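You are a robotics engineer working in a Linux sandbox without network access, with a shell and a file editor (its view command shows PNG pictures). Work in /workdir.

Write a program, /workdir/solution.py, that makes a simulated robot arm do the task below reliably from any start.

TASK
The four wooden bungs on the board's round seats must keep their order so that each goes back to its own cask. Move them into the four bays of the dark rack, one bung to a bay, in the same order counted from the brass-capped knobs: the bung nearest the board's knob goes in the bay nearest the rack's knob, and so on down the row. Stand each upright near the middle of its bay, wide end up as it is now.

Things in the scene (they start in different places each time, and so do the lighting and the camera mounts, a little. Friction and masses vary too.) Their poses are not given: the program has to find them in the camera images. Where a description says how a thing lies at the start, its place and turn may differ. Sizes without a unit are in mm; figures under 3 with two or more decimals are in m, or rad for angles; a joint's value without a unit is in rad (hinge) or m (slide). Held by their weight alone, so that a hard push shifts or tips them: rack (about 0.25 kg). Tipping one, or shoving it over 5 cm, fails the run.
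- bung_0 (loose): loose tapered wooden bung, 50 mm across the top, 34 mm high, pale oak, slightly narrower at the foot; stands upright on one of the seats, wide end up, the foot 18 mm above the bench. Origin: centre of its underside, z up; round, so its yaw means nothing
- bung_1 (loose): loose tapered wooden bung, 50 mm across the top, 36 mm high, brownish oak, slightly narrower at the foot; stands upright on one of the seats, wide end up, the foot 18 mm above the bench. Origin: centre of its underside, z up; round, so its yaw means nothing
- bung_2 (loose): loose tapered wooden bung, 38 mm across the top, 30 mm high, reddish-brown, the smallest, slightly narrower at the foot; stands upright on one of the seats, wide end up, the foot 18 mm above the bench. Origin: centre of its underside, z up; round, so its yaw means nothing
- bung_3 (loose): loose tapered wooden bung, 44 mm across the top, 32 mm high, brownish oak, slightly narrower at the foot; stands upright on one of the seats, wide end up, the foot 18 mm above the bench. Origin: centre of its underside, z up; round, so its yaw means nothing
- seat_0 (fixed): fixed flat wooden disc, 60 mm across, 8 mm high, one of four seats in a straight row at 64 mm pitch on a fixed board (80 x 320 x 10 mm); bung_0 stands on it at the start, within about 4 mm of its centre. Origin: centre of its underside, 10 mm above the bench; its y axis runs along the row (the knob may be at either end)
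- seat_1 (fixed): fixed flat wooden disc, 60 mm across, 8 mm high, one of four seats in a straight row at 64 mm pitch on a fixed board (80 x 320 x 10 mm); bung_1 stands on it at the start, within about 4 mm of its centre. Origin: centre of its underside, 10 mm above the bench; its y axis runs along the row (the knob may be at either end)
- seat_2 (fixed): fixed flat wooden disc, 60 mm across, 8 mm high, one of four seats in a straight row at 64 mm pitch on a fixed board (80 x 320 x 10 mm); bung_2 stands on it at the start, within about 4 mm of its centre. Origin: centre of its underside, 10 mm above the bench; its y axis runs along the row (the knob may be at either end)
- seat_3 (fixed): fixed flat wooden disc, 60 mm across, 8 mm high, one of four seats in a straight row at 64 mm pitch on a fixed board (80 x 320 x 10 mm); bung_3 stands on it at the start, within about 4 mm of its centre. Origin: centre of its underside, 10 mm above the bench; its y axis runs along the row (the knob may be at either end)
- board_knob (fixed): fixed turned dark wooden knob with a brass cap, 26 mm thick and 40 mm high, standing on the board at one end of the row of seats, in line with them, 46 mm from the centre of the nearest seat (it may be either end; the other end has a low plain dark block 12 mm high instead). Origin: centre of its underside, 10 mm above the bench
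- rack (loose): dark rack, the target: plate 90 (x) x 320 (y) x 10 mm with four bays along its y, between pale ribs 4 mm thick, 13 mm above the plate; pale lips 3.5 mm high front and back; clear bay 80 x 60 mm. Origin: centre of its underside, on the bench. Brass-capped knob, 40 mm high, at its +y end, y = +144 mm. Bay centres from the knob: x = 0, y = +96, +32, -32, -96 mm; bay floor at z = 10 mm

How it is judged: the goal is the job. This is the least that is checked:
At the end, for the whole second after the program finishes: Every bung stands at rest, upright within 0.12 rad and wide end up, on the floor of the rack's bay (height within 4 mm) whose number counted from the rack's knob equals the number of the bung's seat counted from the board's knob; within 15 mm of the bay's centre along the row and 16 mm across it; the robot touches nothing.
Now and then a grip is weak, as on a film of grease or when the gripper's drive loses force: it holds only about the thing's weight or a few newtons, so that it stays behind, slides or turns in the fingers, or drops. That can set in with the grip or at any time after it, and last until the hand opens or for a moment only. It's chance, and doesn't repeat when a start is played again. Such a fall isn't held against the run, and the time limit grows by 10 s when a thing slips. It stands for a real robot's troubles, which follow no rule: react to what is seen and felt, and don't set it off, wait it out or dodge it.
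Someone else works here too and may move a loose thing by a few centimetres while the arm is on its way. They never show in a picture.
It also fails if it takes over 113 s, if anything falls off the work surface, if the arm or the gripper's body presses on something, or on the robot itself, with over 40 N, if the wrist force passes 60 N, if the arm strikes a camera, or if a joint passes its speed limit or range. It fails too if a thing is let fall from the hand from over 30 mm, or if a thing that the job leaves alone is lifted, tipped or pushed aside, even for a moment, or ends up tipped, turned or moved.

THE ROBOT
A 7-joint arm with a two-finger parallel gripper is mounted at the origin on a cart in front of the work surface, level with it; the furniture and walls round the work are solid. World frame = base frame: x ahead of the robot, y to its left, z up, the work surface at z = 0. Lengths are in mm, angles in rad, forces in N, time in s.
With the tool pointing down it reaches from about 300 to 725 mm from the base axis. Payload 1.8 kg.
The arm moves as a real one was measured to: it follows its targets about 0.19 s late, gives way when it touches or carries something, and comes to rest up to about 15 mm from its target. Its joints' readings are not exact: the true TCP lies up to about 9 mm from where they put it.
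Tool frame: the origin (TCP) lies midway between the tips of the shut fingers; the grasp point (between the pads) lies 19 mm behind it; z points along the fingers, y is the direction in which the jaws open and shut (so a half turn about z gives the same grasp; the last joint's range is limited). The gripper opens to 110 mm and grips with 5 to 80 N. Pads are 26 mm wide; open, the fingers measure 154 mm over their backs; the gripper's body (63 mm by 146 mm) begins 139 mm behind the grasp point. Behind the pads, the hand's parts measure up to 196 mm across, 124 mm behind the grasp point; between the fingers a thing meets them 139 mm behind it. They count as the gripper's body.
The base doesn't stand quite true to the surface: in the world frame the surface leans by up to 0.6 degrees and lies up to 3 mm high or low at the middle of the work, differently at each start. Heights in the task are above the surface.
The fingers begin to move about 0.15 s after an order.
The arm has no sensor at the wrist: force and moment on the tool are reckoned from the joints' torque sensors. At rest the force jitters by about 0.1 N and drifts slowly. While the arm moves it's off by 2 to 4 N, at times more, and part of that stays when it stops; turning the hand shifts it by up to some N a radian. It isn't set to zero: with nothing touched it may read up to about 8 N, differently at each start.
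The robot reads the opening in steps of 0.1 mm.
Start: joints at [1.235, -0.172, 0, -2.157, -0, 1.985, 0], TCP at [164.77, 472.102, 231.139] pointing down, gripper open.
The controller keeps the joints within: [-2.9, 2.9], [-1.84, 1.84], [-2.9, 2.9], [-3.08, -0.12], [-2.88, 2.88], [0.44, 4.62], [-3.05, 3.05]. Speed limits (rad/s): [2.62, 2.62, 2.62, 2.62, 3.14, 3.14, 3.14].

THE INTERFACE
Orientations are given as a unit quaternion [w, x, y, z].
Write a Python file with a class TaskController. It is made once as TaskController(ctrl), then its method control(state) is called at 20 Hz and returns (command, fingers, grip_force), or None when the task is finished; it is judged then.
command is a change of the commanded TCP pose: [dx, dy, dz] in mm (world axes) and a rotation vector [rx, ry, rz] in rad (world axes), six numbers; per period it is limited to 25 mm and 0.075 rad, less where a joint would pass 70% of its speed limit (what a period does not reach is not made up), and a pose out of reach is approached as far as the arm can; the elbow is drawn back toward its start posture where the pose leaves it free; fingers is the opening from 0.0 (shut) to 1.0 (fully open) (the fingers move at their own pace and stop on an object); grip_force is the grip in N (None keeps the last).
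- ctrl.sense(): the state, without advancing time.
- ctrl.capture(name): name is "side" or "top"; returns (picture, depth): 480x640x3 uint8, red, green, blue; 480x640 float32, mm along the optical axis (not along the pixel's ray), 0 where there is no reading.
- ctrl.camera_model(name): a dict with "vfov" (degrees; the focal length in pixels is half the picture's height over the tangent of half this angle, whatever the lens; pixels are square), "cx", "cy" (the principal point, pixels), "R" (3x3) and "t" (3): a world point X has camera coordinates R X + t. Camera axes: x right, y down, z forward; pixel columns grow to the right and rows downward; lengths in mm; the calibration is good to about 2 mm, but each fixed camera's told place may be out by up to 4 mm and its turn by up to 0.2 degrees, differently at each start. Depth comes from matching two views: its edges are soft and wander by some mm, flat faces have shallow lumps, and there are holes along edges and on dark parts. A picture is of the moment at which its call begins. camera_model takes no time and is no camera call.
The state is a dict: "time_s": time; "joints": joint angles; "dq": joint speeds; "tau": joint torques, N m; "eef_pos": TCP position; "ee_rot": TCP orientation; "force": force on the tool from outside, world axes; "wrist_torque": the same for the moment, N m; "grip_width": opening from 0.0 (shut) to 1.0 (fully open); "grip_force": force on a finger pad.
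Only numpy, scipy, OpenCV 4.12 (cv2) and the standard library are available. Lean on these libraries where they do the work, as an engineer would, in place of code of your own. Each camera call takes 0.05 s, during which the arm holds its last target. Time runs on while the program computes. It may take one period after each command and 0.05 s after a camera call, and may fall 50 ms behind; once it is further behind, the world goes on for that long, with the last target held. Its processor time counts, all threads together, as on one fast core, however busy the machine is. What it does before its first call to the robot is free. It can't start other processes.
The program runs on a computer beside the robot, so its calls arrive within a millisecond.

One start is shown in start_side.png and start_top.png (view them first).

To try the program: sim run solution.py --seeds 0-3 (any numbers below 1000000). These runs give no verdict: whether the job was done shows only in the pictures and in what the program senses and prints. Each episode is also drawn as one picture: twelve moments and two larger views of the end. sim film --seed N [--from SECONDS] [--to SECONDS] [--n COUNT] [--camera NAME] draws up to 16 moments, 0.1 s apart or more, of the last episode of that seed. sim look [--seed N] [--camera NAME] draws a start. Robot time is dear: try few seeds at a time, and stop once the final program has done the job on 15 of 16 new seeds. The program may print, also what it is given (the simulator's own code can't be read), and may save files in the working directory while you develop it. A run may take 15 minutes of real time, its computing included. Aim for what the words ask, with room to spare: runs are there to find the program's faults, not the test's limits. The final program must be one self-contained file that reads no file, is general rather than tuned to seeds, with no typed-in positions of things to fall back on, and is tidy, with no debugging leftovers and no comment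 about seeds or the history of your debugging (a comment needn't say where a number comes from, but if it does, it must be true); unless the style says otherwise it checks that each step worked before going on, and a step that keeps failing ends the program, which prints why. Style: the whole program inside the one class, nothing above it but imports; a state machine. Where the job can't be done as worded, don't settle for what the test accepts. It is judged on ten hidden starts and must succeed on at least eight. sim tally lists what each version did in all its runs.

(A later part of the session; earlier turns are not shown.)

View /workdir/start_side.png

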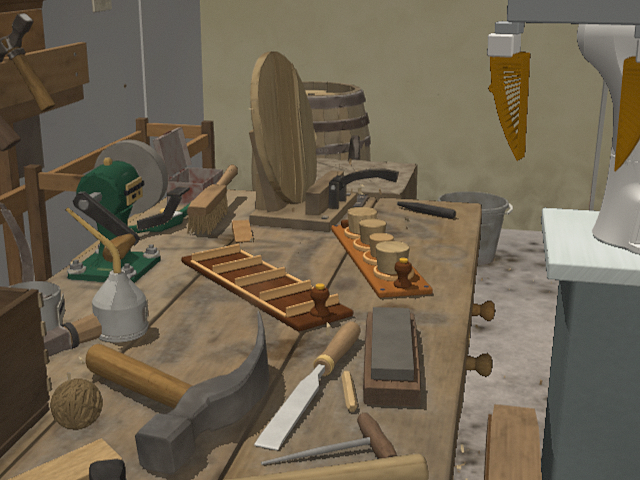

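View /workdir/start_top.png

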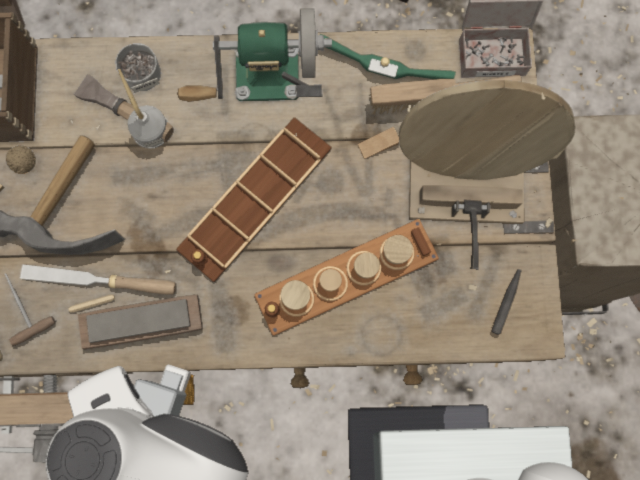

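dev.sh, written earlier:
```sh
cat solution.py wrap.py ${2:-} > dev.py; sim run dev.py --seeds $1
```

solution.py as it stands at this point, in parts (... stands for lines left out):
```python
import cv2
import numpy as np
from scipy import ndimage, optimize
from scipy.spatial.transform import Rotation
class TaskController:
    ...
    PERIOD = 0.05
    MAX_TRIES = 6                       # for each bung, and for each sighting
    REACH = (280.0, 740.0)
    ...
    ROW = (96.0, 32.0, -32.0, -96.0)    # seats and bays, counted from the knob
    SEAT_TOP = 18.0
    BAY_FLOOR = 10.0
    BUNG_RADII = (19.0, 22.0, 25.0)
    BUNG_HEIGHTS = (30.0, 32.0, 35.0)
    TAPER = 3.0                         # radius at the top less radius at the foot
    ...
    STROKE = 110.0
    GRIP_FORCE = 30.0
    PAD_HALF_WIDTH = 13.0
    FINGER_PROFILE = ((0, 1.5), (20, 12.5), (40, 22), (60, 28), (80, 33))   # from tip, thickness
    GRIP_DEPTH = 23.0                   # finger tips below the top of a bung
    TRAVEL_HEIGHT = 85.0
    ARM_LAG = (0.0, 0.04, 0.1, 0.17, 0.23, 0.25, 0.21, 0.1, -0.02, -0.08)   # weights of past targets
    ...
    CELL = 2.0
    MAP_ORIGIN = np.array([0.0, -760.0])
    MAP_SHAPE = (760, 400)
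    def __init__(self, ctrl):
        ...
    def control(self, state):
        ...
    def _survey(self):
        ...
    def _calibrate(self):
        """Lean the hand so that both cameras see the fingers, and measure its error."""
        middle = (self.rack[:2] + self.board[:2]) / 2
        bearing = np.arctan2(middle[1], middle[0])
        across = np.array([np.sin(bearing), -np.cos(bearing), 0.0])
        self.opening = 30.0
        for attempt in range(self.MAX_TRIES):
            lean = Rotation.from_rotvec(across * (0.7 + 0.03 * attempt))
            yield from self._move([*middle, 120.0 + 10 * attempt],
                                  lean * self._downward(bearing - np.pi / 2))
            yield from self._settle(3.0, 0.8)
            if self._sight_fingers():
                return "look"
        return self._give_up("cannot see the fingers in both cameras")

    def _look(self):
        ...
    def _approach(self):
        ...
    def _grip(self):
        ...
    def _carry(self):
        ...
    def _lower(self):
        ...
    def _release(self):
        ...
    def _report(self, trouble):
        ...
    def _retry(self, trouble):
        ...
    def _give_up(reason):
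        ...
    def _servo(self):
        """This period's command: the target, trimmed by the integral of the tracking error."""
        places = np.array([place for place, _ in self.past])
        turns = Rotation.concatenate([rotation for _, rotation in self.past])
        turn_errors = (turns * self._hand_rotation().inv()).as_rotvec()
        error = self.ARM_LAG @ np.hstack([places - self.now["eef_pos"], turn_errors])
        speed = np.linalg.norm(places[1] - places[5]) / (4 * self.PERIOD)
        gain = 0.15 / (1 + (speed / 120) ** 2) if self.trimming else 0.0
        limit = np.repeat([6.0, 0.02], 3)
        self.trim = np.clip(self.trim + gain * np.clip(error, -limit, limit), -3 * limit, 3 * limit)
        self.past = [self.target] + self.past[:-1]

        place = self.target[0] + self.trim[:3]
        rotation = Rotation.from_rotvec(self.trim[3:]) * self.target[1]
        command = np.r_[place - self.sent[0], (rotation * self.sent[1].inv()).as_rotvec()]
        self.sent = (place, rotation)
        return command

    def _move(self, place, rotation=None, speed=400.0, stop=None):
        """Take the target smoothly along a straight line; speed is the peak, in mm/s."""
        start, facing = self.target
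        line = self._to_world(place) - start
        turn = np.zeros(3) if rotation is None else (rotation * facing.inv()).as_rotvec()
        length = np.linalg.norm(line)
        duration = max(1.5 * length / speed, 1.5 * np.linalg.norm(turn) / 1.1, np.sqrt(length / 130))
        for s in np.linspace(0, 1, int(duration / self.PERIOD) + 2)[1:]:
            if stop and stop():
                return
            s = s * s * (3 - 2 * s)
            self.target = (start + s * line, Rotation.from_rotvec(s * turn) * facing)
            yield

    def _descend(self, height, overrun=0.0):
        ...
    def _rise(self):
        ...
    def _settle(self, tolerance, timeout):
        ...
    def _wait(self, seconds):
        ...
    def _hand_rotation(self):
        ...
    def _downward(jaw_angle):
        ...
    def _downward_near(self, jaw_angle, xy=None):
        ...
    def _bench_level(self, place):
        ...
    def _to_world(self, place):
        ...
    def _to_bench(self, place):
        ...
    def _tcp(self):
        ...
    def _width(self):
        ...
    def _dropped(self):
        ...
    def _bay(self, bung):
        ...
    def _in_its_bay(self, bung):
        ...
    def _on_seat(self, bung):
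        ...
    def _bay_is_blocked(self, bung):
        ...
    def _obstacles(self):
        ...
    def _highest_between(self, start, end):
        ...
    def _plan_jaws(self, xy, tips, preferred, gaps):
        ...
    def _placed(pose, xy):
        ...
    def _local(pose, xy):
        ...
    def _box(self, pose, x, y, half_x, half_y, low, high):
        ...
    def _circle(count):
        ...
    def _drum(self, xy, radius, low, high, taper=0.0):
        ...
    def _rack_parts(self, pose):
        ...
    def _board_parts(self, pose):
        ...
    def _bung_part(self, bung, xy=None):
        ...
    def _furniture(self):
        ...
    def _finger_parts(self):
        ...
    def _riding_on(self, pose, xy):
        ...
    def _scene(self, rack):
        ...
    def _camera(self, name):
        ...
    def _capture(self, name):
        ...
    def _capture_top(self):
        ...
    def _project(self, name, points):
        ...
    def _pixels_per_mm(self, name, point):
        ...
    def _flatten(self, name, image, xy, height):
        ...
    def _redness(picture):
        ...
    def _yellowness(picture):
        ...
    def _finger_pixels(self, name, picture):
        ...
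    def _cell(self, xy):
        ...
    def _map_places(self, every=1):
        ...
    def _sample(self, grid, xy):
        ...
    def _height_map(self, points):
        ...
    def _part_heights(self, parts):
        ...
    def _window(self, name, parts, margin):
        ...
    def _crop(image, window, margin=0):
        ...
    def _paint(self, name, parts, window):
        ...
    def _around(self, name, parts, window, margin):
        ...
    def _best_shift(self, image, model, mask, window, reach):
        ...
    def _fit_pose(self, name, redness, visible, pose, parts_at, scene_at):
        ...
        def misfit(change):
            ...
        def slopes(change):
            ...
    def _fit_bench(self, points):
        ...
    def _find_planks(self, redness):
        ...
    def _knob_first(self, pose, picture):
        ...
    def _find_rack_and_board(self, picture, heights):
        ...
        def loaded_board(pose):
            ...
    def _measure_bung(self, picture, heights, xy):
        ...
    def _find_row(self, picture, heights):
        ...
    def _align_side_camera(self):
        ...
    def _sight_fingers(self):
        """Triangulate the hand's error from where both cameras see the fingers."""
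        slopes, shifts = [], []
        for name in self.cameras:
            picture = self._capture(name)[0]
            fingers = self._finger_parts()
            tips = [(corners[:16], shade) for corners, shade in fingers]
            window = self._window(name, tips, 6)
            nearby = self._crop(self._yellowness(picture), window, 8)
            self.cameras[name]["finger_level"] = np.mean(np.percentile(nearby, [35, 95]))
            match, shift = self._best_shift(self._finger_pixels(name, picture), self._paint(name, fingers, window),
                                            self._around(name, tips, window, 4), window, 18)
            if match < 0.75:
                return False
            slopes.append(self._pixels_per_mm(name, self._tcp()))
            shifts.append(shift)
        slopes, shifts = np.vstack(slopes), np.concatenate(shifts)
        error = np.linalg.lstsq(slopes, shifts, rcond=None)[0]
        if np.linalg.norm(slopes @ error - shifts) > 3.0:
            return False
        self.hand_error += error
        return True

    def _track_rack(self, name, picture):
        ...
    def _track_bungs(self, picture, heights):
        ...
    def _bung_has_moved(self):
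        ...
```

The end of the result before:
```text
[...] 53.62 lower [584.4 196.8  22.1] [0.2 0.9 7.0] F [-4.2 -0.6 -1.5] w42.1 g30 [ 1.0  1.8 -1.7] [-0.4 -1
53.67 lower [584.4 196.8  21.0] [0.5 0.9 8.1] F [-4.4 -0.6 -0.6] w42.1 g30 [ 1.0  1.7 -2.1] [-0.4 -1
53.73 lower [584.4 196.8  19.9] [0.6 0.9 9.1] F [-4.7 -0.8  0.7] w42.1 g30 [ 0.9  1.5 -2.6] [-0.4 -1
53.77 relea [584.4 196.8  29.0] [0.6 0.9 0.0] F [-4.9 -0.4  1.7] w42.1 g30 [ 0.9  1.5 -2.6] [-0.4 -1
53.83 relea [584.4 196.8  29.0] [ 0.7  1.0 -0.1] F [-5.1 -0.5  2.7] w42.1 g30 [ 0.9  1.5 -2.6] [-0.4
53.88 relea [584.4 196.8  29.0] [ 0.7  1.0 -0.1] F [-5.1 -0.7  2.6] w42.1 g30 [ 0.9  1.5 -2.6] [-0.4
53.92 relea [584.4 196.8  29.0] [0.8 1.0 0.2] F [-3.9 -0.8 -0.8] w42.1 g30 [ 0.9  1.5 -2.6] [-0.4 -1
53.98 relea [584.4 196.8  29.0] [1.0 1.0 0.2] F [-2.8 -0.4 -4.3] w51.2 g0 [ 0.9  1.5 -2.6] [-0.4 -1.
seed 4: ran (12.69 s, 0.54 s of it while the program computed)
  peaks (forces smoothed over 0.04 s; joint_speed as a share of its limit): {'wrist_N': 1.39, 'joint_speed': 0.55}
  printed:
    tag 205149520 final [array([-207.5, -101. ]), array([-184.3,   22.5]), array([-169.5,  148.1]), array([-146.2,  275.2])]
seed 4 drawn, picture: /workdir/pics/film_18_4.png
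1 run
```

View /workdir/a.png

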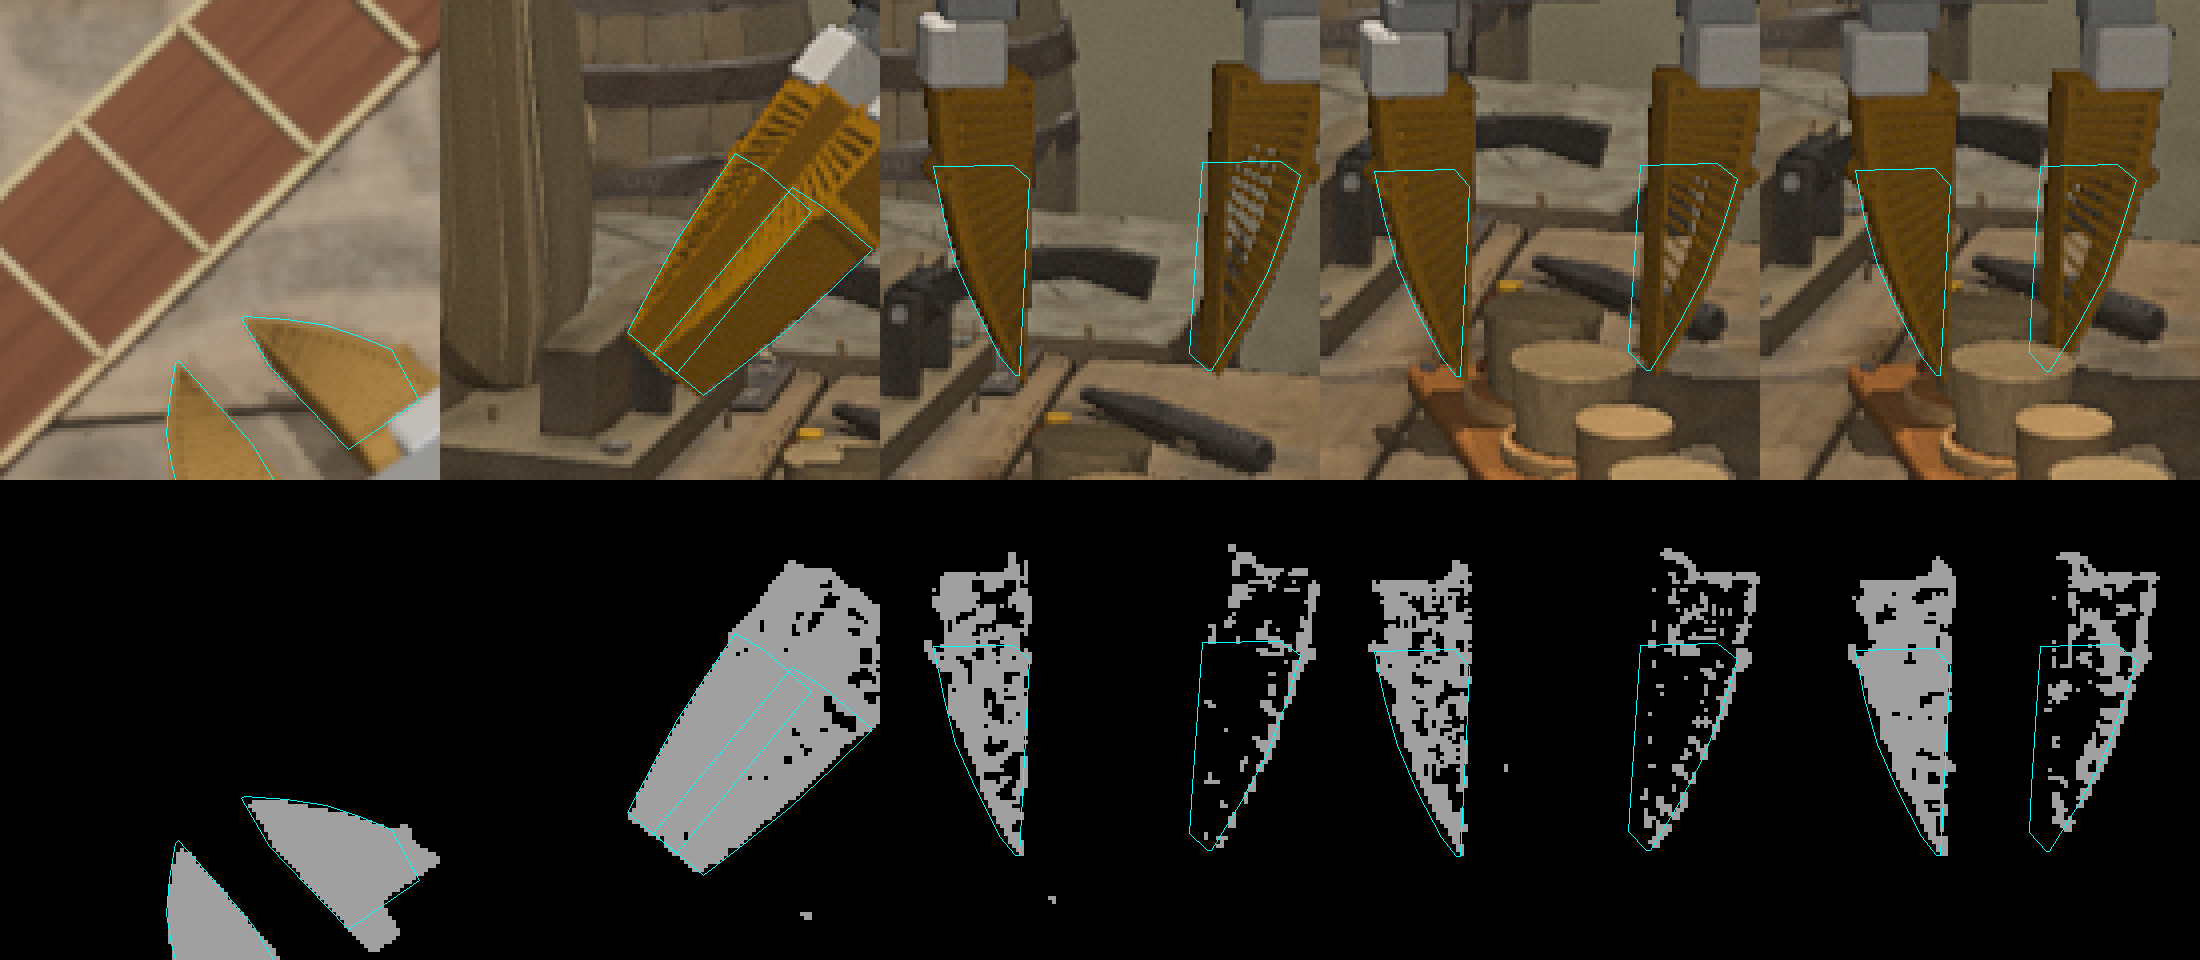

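```bash
cd /workdir; cat > ed.py <<'E'
s=open('solution.py').read()
def rep(a,b):
    global s
    assert s.count(a)==1,(a,s.count(a));s=s.replace(a,b)
def block(a,b,new):
    global s
    i=s.index(a);j=s.index(b,i);s=s[:i]+new+s[j:]
def save(): open('solution.py','w').write(s)
E
python3 - <<'E'
from ed import *
rep('''            self.cameras[name]["finger_level"] = np.mean(np.percentile(nearby, [35, 95]))
''','''            wood, finger = np.percentile(nearby, [35, 95])
            self.cameras[name]["finger_level"] = wood + min((finger - wood) / 2, 0.3)
''')
rep("-3 * limit, 3 * limit","-5 * limit, 5 * limit")
rep("speed=400.0, stop=None):","speed=400.0, stop=None, turn_rate=1.1):")
rep("np.linalg.norm(turn) / 1.1","np.linalg.norm(turn) / turn_rate")
rep('''lean * self._downward(bearing - np.pi / 2))''','''lean * self._downward(bearing - np.pi / 2), 300.0, turn_rate=0.7)''')
rep("(0.7 + 0.03 * attempt)","(0.62 + 0.03 * attempt)")
save()
E
cat > ex3.py <<'E'
B2=TaskController
class TaskController(B2):
    def control(s,st):
        r=super().control(st)
        if r and s.state=='carry' and s.bung['tries']==1:
            b=s.bung
            if 'frac' not in b: b['frac']=np.random.default_rng().uniform(.05,.95);b['d0']=np.linalg.norm(s._tcp()[:2]-s._bay(b));b['k']=0
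            if np.linalg.norm(s._tcp()[:2]-s._bay(b))<b['frac']*b['d0'] and b['k']<4:
                b['k']+=1;return r[0],(b['width']+5)/110,r[2]
        return r
E
rm logs/*; bash dev.sh 5-7 ex3.py; grep -h "shift\|hand" logs/*.txt; ls logs
```

```text
seed 5: ran (105.19 s, 2.74 s of it while the program computed)
  peaks (forces smoothed over 0.04 s; joint_speed as a share of its limit): {'wrist_N': 7.28, 'joint_speed': 0.47}
  printed:
    13.2 s: bung 0 slipped out of the fingers
    36.8 s: bung 1 slipped out of the fingers
    58.8 s: bung 2 slipped out of the fingers
    67.2 s: bung 2 is not between the pads
    76.0 s: bung 2 is not between the pads
    84.8 s: bung 2 is not between the pads
    93.7 s: bung 2 is not between the pads
    101.3 s: bung 2 is not between the pads
    Stopping: bung 2 keeps failing.
    tag 303397225 final [array([1.5, 0.2]), array([ 1.5, -1.6]), array([-148.9,  361.2]), array([157.7,  -1.5])]
seed 6: ran (94.57 s, 2.42 s of it while the program computed)
  peaks (forces smoothed over 0.04 s; joint_speed as a share of its limit): {'wrist_N': 7.07, 'joint_speed': 0.55}
  printed:
    15.7 s: bung 0 slipped out of the fingers
    38.3 s: bung 1 slipped out of the fingers
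    76.1 s: bung 3 slipped out of the fingers
    All four bungs stand in their bays.
    tag 303437242 final [array([1.8, 0.1]), array([-1.2,  6.3]), array([-1.3,  2.3]), array([ 0.1, -0.5])]
seed 7: ran (72.74 s, 2.39 s of it while the program computed)
  peaks (forces smoothed over 0.04 s; joint_speed as a share of its limit): {'wrist_N': 7.41, 'joint_speed': 0.41}
  printed:
    13.6 s: bung 0 slipped out of the fingers
    24.7 s: bung 0 did not meet the bay's floor where expected
    35.5 s: bung 0 did not meet the bay's floor where expected
    46.4 s: bung 0 did not meet the bay's floor where expected
    57.3 s: bung 0 did not meet the bay's floor where expected
    68.1 s: bung 0 did not meet the bay's floor where expected
    Stopping: bung 0 keeps failing.
    tag 303538869 final [array([0.9, 2.3]), array([128.3, -86.7]), array([138.7,  41.6]), array([148.3, 169.6])]
seed 5 drawn, picture: /workdir/pics/film_21_5.png
seed 6 drawn, picture: /workdir/pics/film_21_6.png
seed 7 drawn, picture: /workdir/pics/film_21_7.png
3 run
    shift 0.83 [-0.1 -0.3]
    shift 0.77 [4.1 0.7]
    shift 0.96 [1.7 1.2]
    hand True [-0.9 -6.6 -3.5] [np.float64(0.1812963429838419), np.float64(0.41776408180594443)]
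    shift 0.81 [3.3 3.3]
    shift 0.84 [3.1 2. ]
    shift 0.80 [2.5 2.9]
    shift 0.94 [3.  1.2]
    shift 0.80 [2.1 3. ]
    shift 0.81 [2.7 2.5]
    shift 0.81 [2.6 2.6]
    shift 0.82 [2.5 2.1]
    shift 0.91 [2.6 2.1]
    shift 0.92 [3.3 0.3]
    shift 0.86 [1.2 2.6]
    shift 0.73 [ 3.9 -1.2]
    hand False [0. 0. 0.] [np.float64(0.12982378227980007), None]
    shift 0.77 [ 4.1 -1.3]
    shift 0.96 [ 0.8 -0.4]
    hand True [ 1.4 -6.7 -1.1] [np.float64(0.12992878185104928), np.float64(0.39173372611403456)]
    shift 0.88 [2.9 0.8]
    shift 0.84 [3.1 3.3]
    shift 0.86 [3.5 0.8]
    shift 0.96 [3.1 0.6]
    shift 0.89 [3.6 1.1]
    shift 0.90 [3.9 1.2]
    shift 0.82 [2.9 1.7]
    shift 0.82 [0.6 0.7]
    shift 0.80 [ 3.2 -1.1]
    shift 0.96 [-0.1  0.1]
    hand True [ 1.7 -5.1 -1.5] [np.float64(0.1952118506655097), np.float64(0.4169445030391216)]
    shift 0.94 [1.8 2.9]
    shift 0.92 [3.1 0.8]
    shift 0.93 [3.  0.7]
    shift 0.94 [3.  0.6]
    shift 0.93 [3.  0.7]
    shift 0.93 [3.1 0.5]
303397225.pkl
303397225.txt
303397225_10.look
303397225_11.look
303397225_2.look
303397225_4.look
303397225_6.look
303397225_7.look
303397225_8.look
303397225_9.look
303437242.pkl
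303437242.txt
303437242_2.look
303437242_4.look
303437242_7.look
303538869.pkl
303538869.txt
303538869_2.look
303538869_3.look
303538869_4.look
303538869_5.look
303538869_6.look
303538869_7.look
```

```bash
cd /workdir; cat > v5.py <<'E'
import pickle,numpy as np,cv2,sys
o=[]
for f in sys.argv[1:]:
    d=pickle.load(open(f,'rb'))
    a=cv2.resize(d['p'][90:390,150:470,::-1].astype('u1'),None,fx=2,fy=2,interpolation=cv2.INTER_CUBIC)
    b=cv2.resize(d['side'][0][180:380,160:480,::-1],None,fx=2,fy=2,interpolation=cv2.INTER_CUBIC)
    o.append(np.vstack([a,b]))
while len(o)%3:o.append(o[0]*0)
cv2.imwrite('a.png',np.vstack([np.hstack(o[i:i+3]) for i in range(0,len(o),3)]))
E
python3 v5.py logs/303397225_{2,4,6,11}.look logs/303538869_{2,7}.look; cut -c1-200 logs/303538869.txt | sed -n 8,45p
```

View /workdir/a.png

```text
    hand True [ 1.7 -5.1 -1.5] [np.float64(0.1952118506655097), np.float64(0.4169445030391216)]
3.5 look tcp [490.3 284.4 119.7] err [1.7 1.1 1. ] w 30.0 gf 0.0 F [ 0.2 -5.5  0.4] trim [2.2 7.2 0.9] 
    fit top 0.99 [-0. -0. -0.]
    bungs True [(array([ 120.9, -213.4]), 18, 50), (array([128.5, -86.6]), 18, 50), (array([138.6,  42. ]), 18, 44), (array([148.4, 169.9]), 18, 38)]
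    jaws swing 0 open 78
6.0 approach tcp [168.8 469.9 224.3] err [ 1.   2.8 -2.7] w 30.0 gf 0.0 F [ 0.4 -5.7  0.8] trim [-5.4  2.7  0.7] hang 0.0
    shift 0.94 [1.8 2.9]
10.3 grip tcp [602.4 260.7  31.1] err [-1.  -1.3  1.1] w 78.1 gf 0.0 F [-0.8 -5.2  0.4] trim [ 0.8  1.8 -2.7] hang 0.0
    jaws swing 0 open 64
11.1 carry tcp [602.6 260.8  30.6] err [-0.9 -1.1 -0.3] w 43.9 gf 29.9 F [-0.7 -4.8  0.9] trim [ 1.   2.  -2.8] hang 12.6
13.6 release tcp [380.5 299.3  80.9] err [14.3 -3.6  1.5] w 23.1 gf 0.0 F [-0.2 -5.3  0.4] trim [-8.1 -0.8  5.2] hang 12.6
14.4 look tcp [363.8 299.7  83.5] err [-1.9 -3.6 -2. ] w 23.1 gf 0.0 F [-1.5 -7.2 -0.9] trim [-4.1  4.   2.1] hang 12.6
    fit top 0.85 [-0.3  0.3  0. ]
    bungs True [(array([15.3,  8.9]), 19, 50), (array([128.5, -87. ]), 18, 50), (array([138.7,  41.6]), 18, 44), (array([148.2, 169.5]), 18, 38)]
    jaws swing 0 open 78
16.6 approach tcp [169.5 467.7 224.5] err [ 1.9  0.8 -2.2] w 23.1 gf 0.0 F [-1.1 -6.4  0.5] trim [-4.9  1.5  0.9] hang 12.6
    shift 0.92 [3.1 0.8]
20.4 grip tcp [365.3 320.3  30.6] err [ 1.  -1.1 -0.1] w 78.1 gf 0.0 F [-0.2 -5.5  0.3] trim [-0.   2.7 -2.9] hang 12.6
    jaws swing 0 open 64
21.2 carry tcp [365.4 320.5  30.4] err [ 1.1 -0.9 -1.1] w 43.7 gf 30.0 F [-0.8 -5.5  0.9] trim [-0.2  2.9 -2.8] hang 11.6
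    fit side 0.82 [ 0.6 -2.7 -0.4]
22.9 lower tcp [360.2 302.8  72.1] err [-1.2 -1.1  4. ] w 43.7 gf 30.0 F [ 0.8 -5.  -0.3] trim [-10.4  -3.5   5.3] hang 11.6
24.7 release tcp [362.1 304.6  30.2] err [0.7 0.7 0. ] w 43.7 gf 30.0 F [-2.6 -7.5  4.6] trim [ 1.4  7.2 -1.9] hang 11.6
25.9 look tcp [367.6 309.9  75.6] err [ 6.8  5.5 -9.7] w 64.1 gf 0.0 F [-0.3 -5.9 -0.5] trim [-4.5  1.7  3.8] hang 11.6
    fit top 0.96 [ 0.1 -0.   0. ]
    bungs True [(array([1.4, 4. ]), 20, 50), (array([128.5, -86.9]), 18, 50), (array([138.8,  41.5]), 18, 44), (array([148.2, 169.6]), 18, 38)]
    jaws swing 0 open 78
28.1 approach tcp [168.1 466.8 224.6] err [ 0.5 -0.1 -2.2] w 64.1 gf 0.0 F [-0.5 -7.4  1.3] trim [-5.5  0.6  1.1] hang 11.6
    shift 0.93 [3.  0.7]
31.9 grip tcp [360.1 306.3  31.7] err [ 0.7 -1.2 -0.3] w 78.1 gf 0.0 F [-1.6 -5.6  1.4] trim [-1.4  4.3 -2.9] hang 11.6
    jaws swing 0 open 64
32.7 carry tcp [359.7 307.3  31.8] err [ 0.3 -0.2 -1.1] w 44.2 gf 29.7 F [-1.4 -5.9  1.7] trim [-1.5  4.3 -2.8] hang 11.7
    fit side 0.82 [ 0.5 -2.6 -0.5]
34.0 lower tcp [359.8 303.3  71.2] err [-1.7 -0.5  3.1] w 44.2 gf 29.7 F [-0.4 -6.   0.1] trim [-5.4 -1.3  6.7] hang 11.7
35.5 release tcp [362.5 304.5  31.6] err [0.9 0.7 0. ] w 44.2 gf 29.7 F [-1.7 -7.4  4.9] trim [ 0.2  2.7 -2.6] hang 11.7
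36.7 look tcp [365.7 308.1  75.4] err [ 4.7  3.8 -9.9] w 64.1 gf 0.0 F [-0.1 -5.2  0.6] trim [-3.7 -0.8  3.5] hang 11.7
    fit top 0.97 [ 0.2 -0.1  0.1]
    bungs True [(array([0.5, 1.3]), 20, 50), (array([128.2, -86.6]), 18, 50), (array([138.9,  41.5]), 18, 44), (array([148.3, 169.7]), 18, 38)]
```

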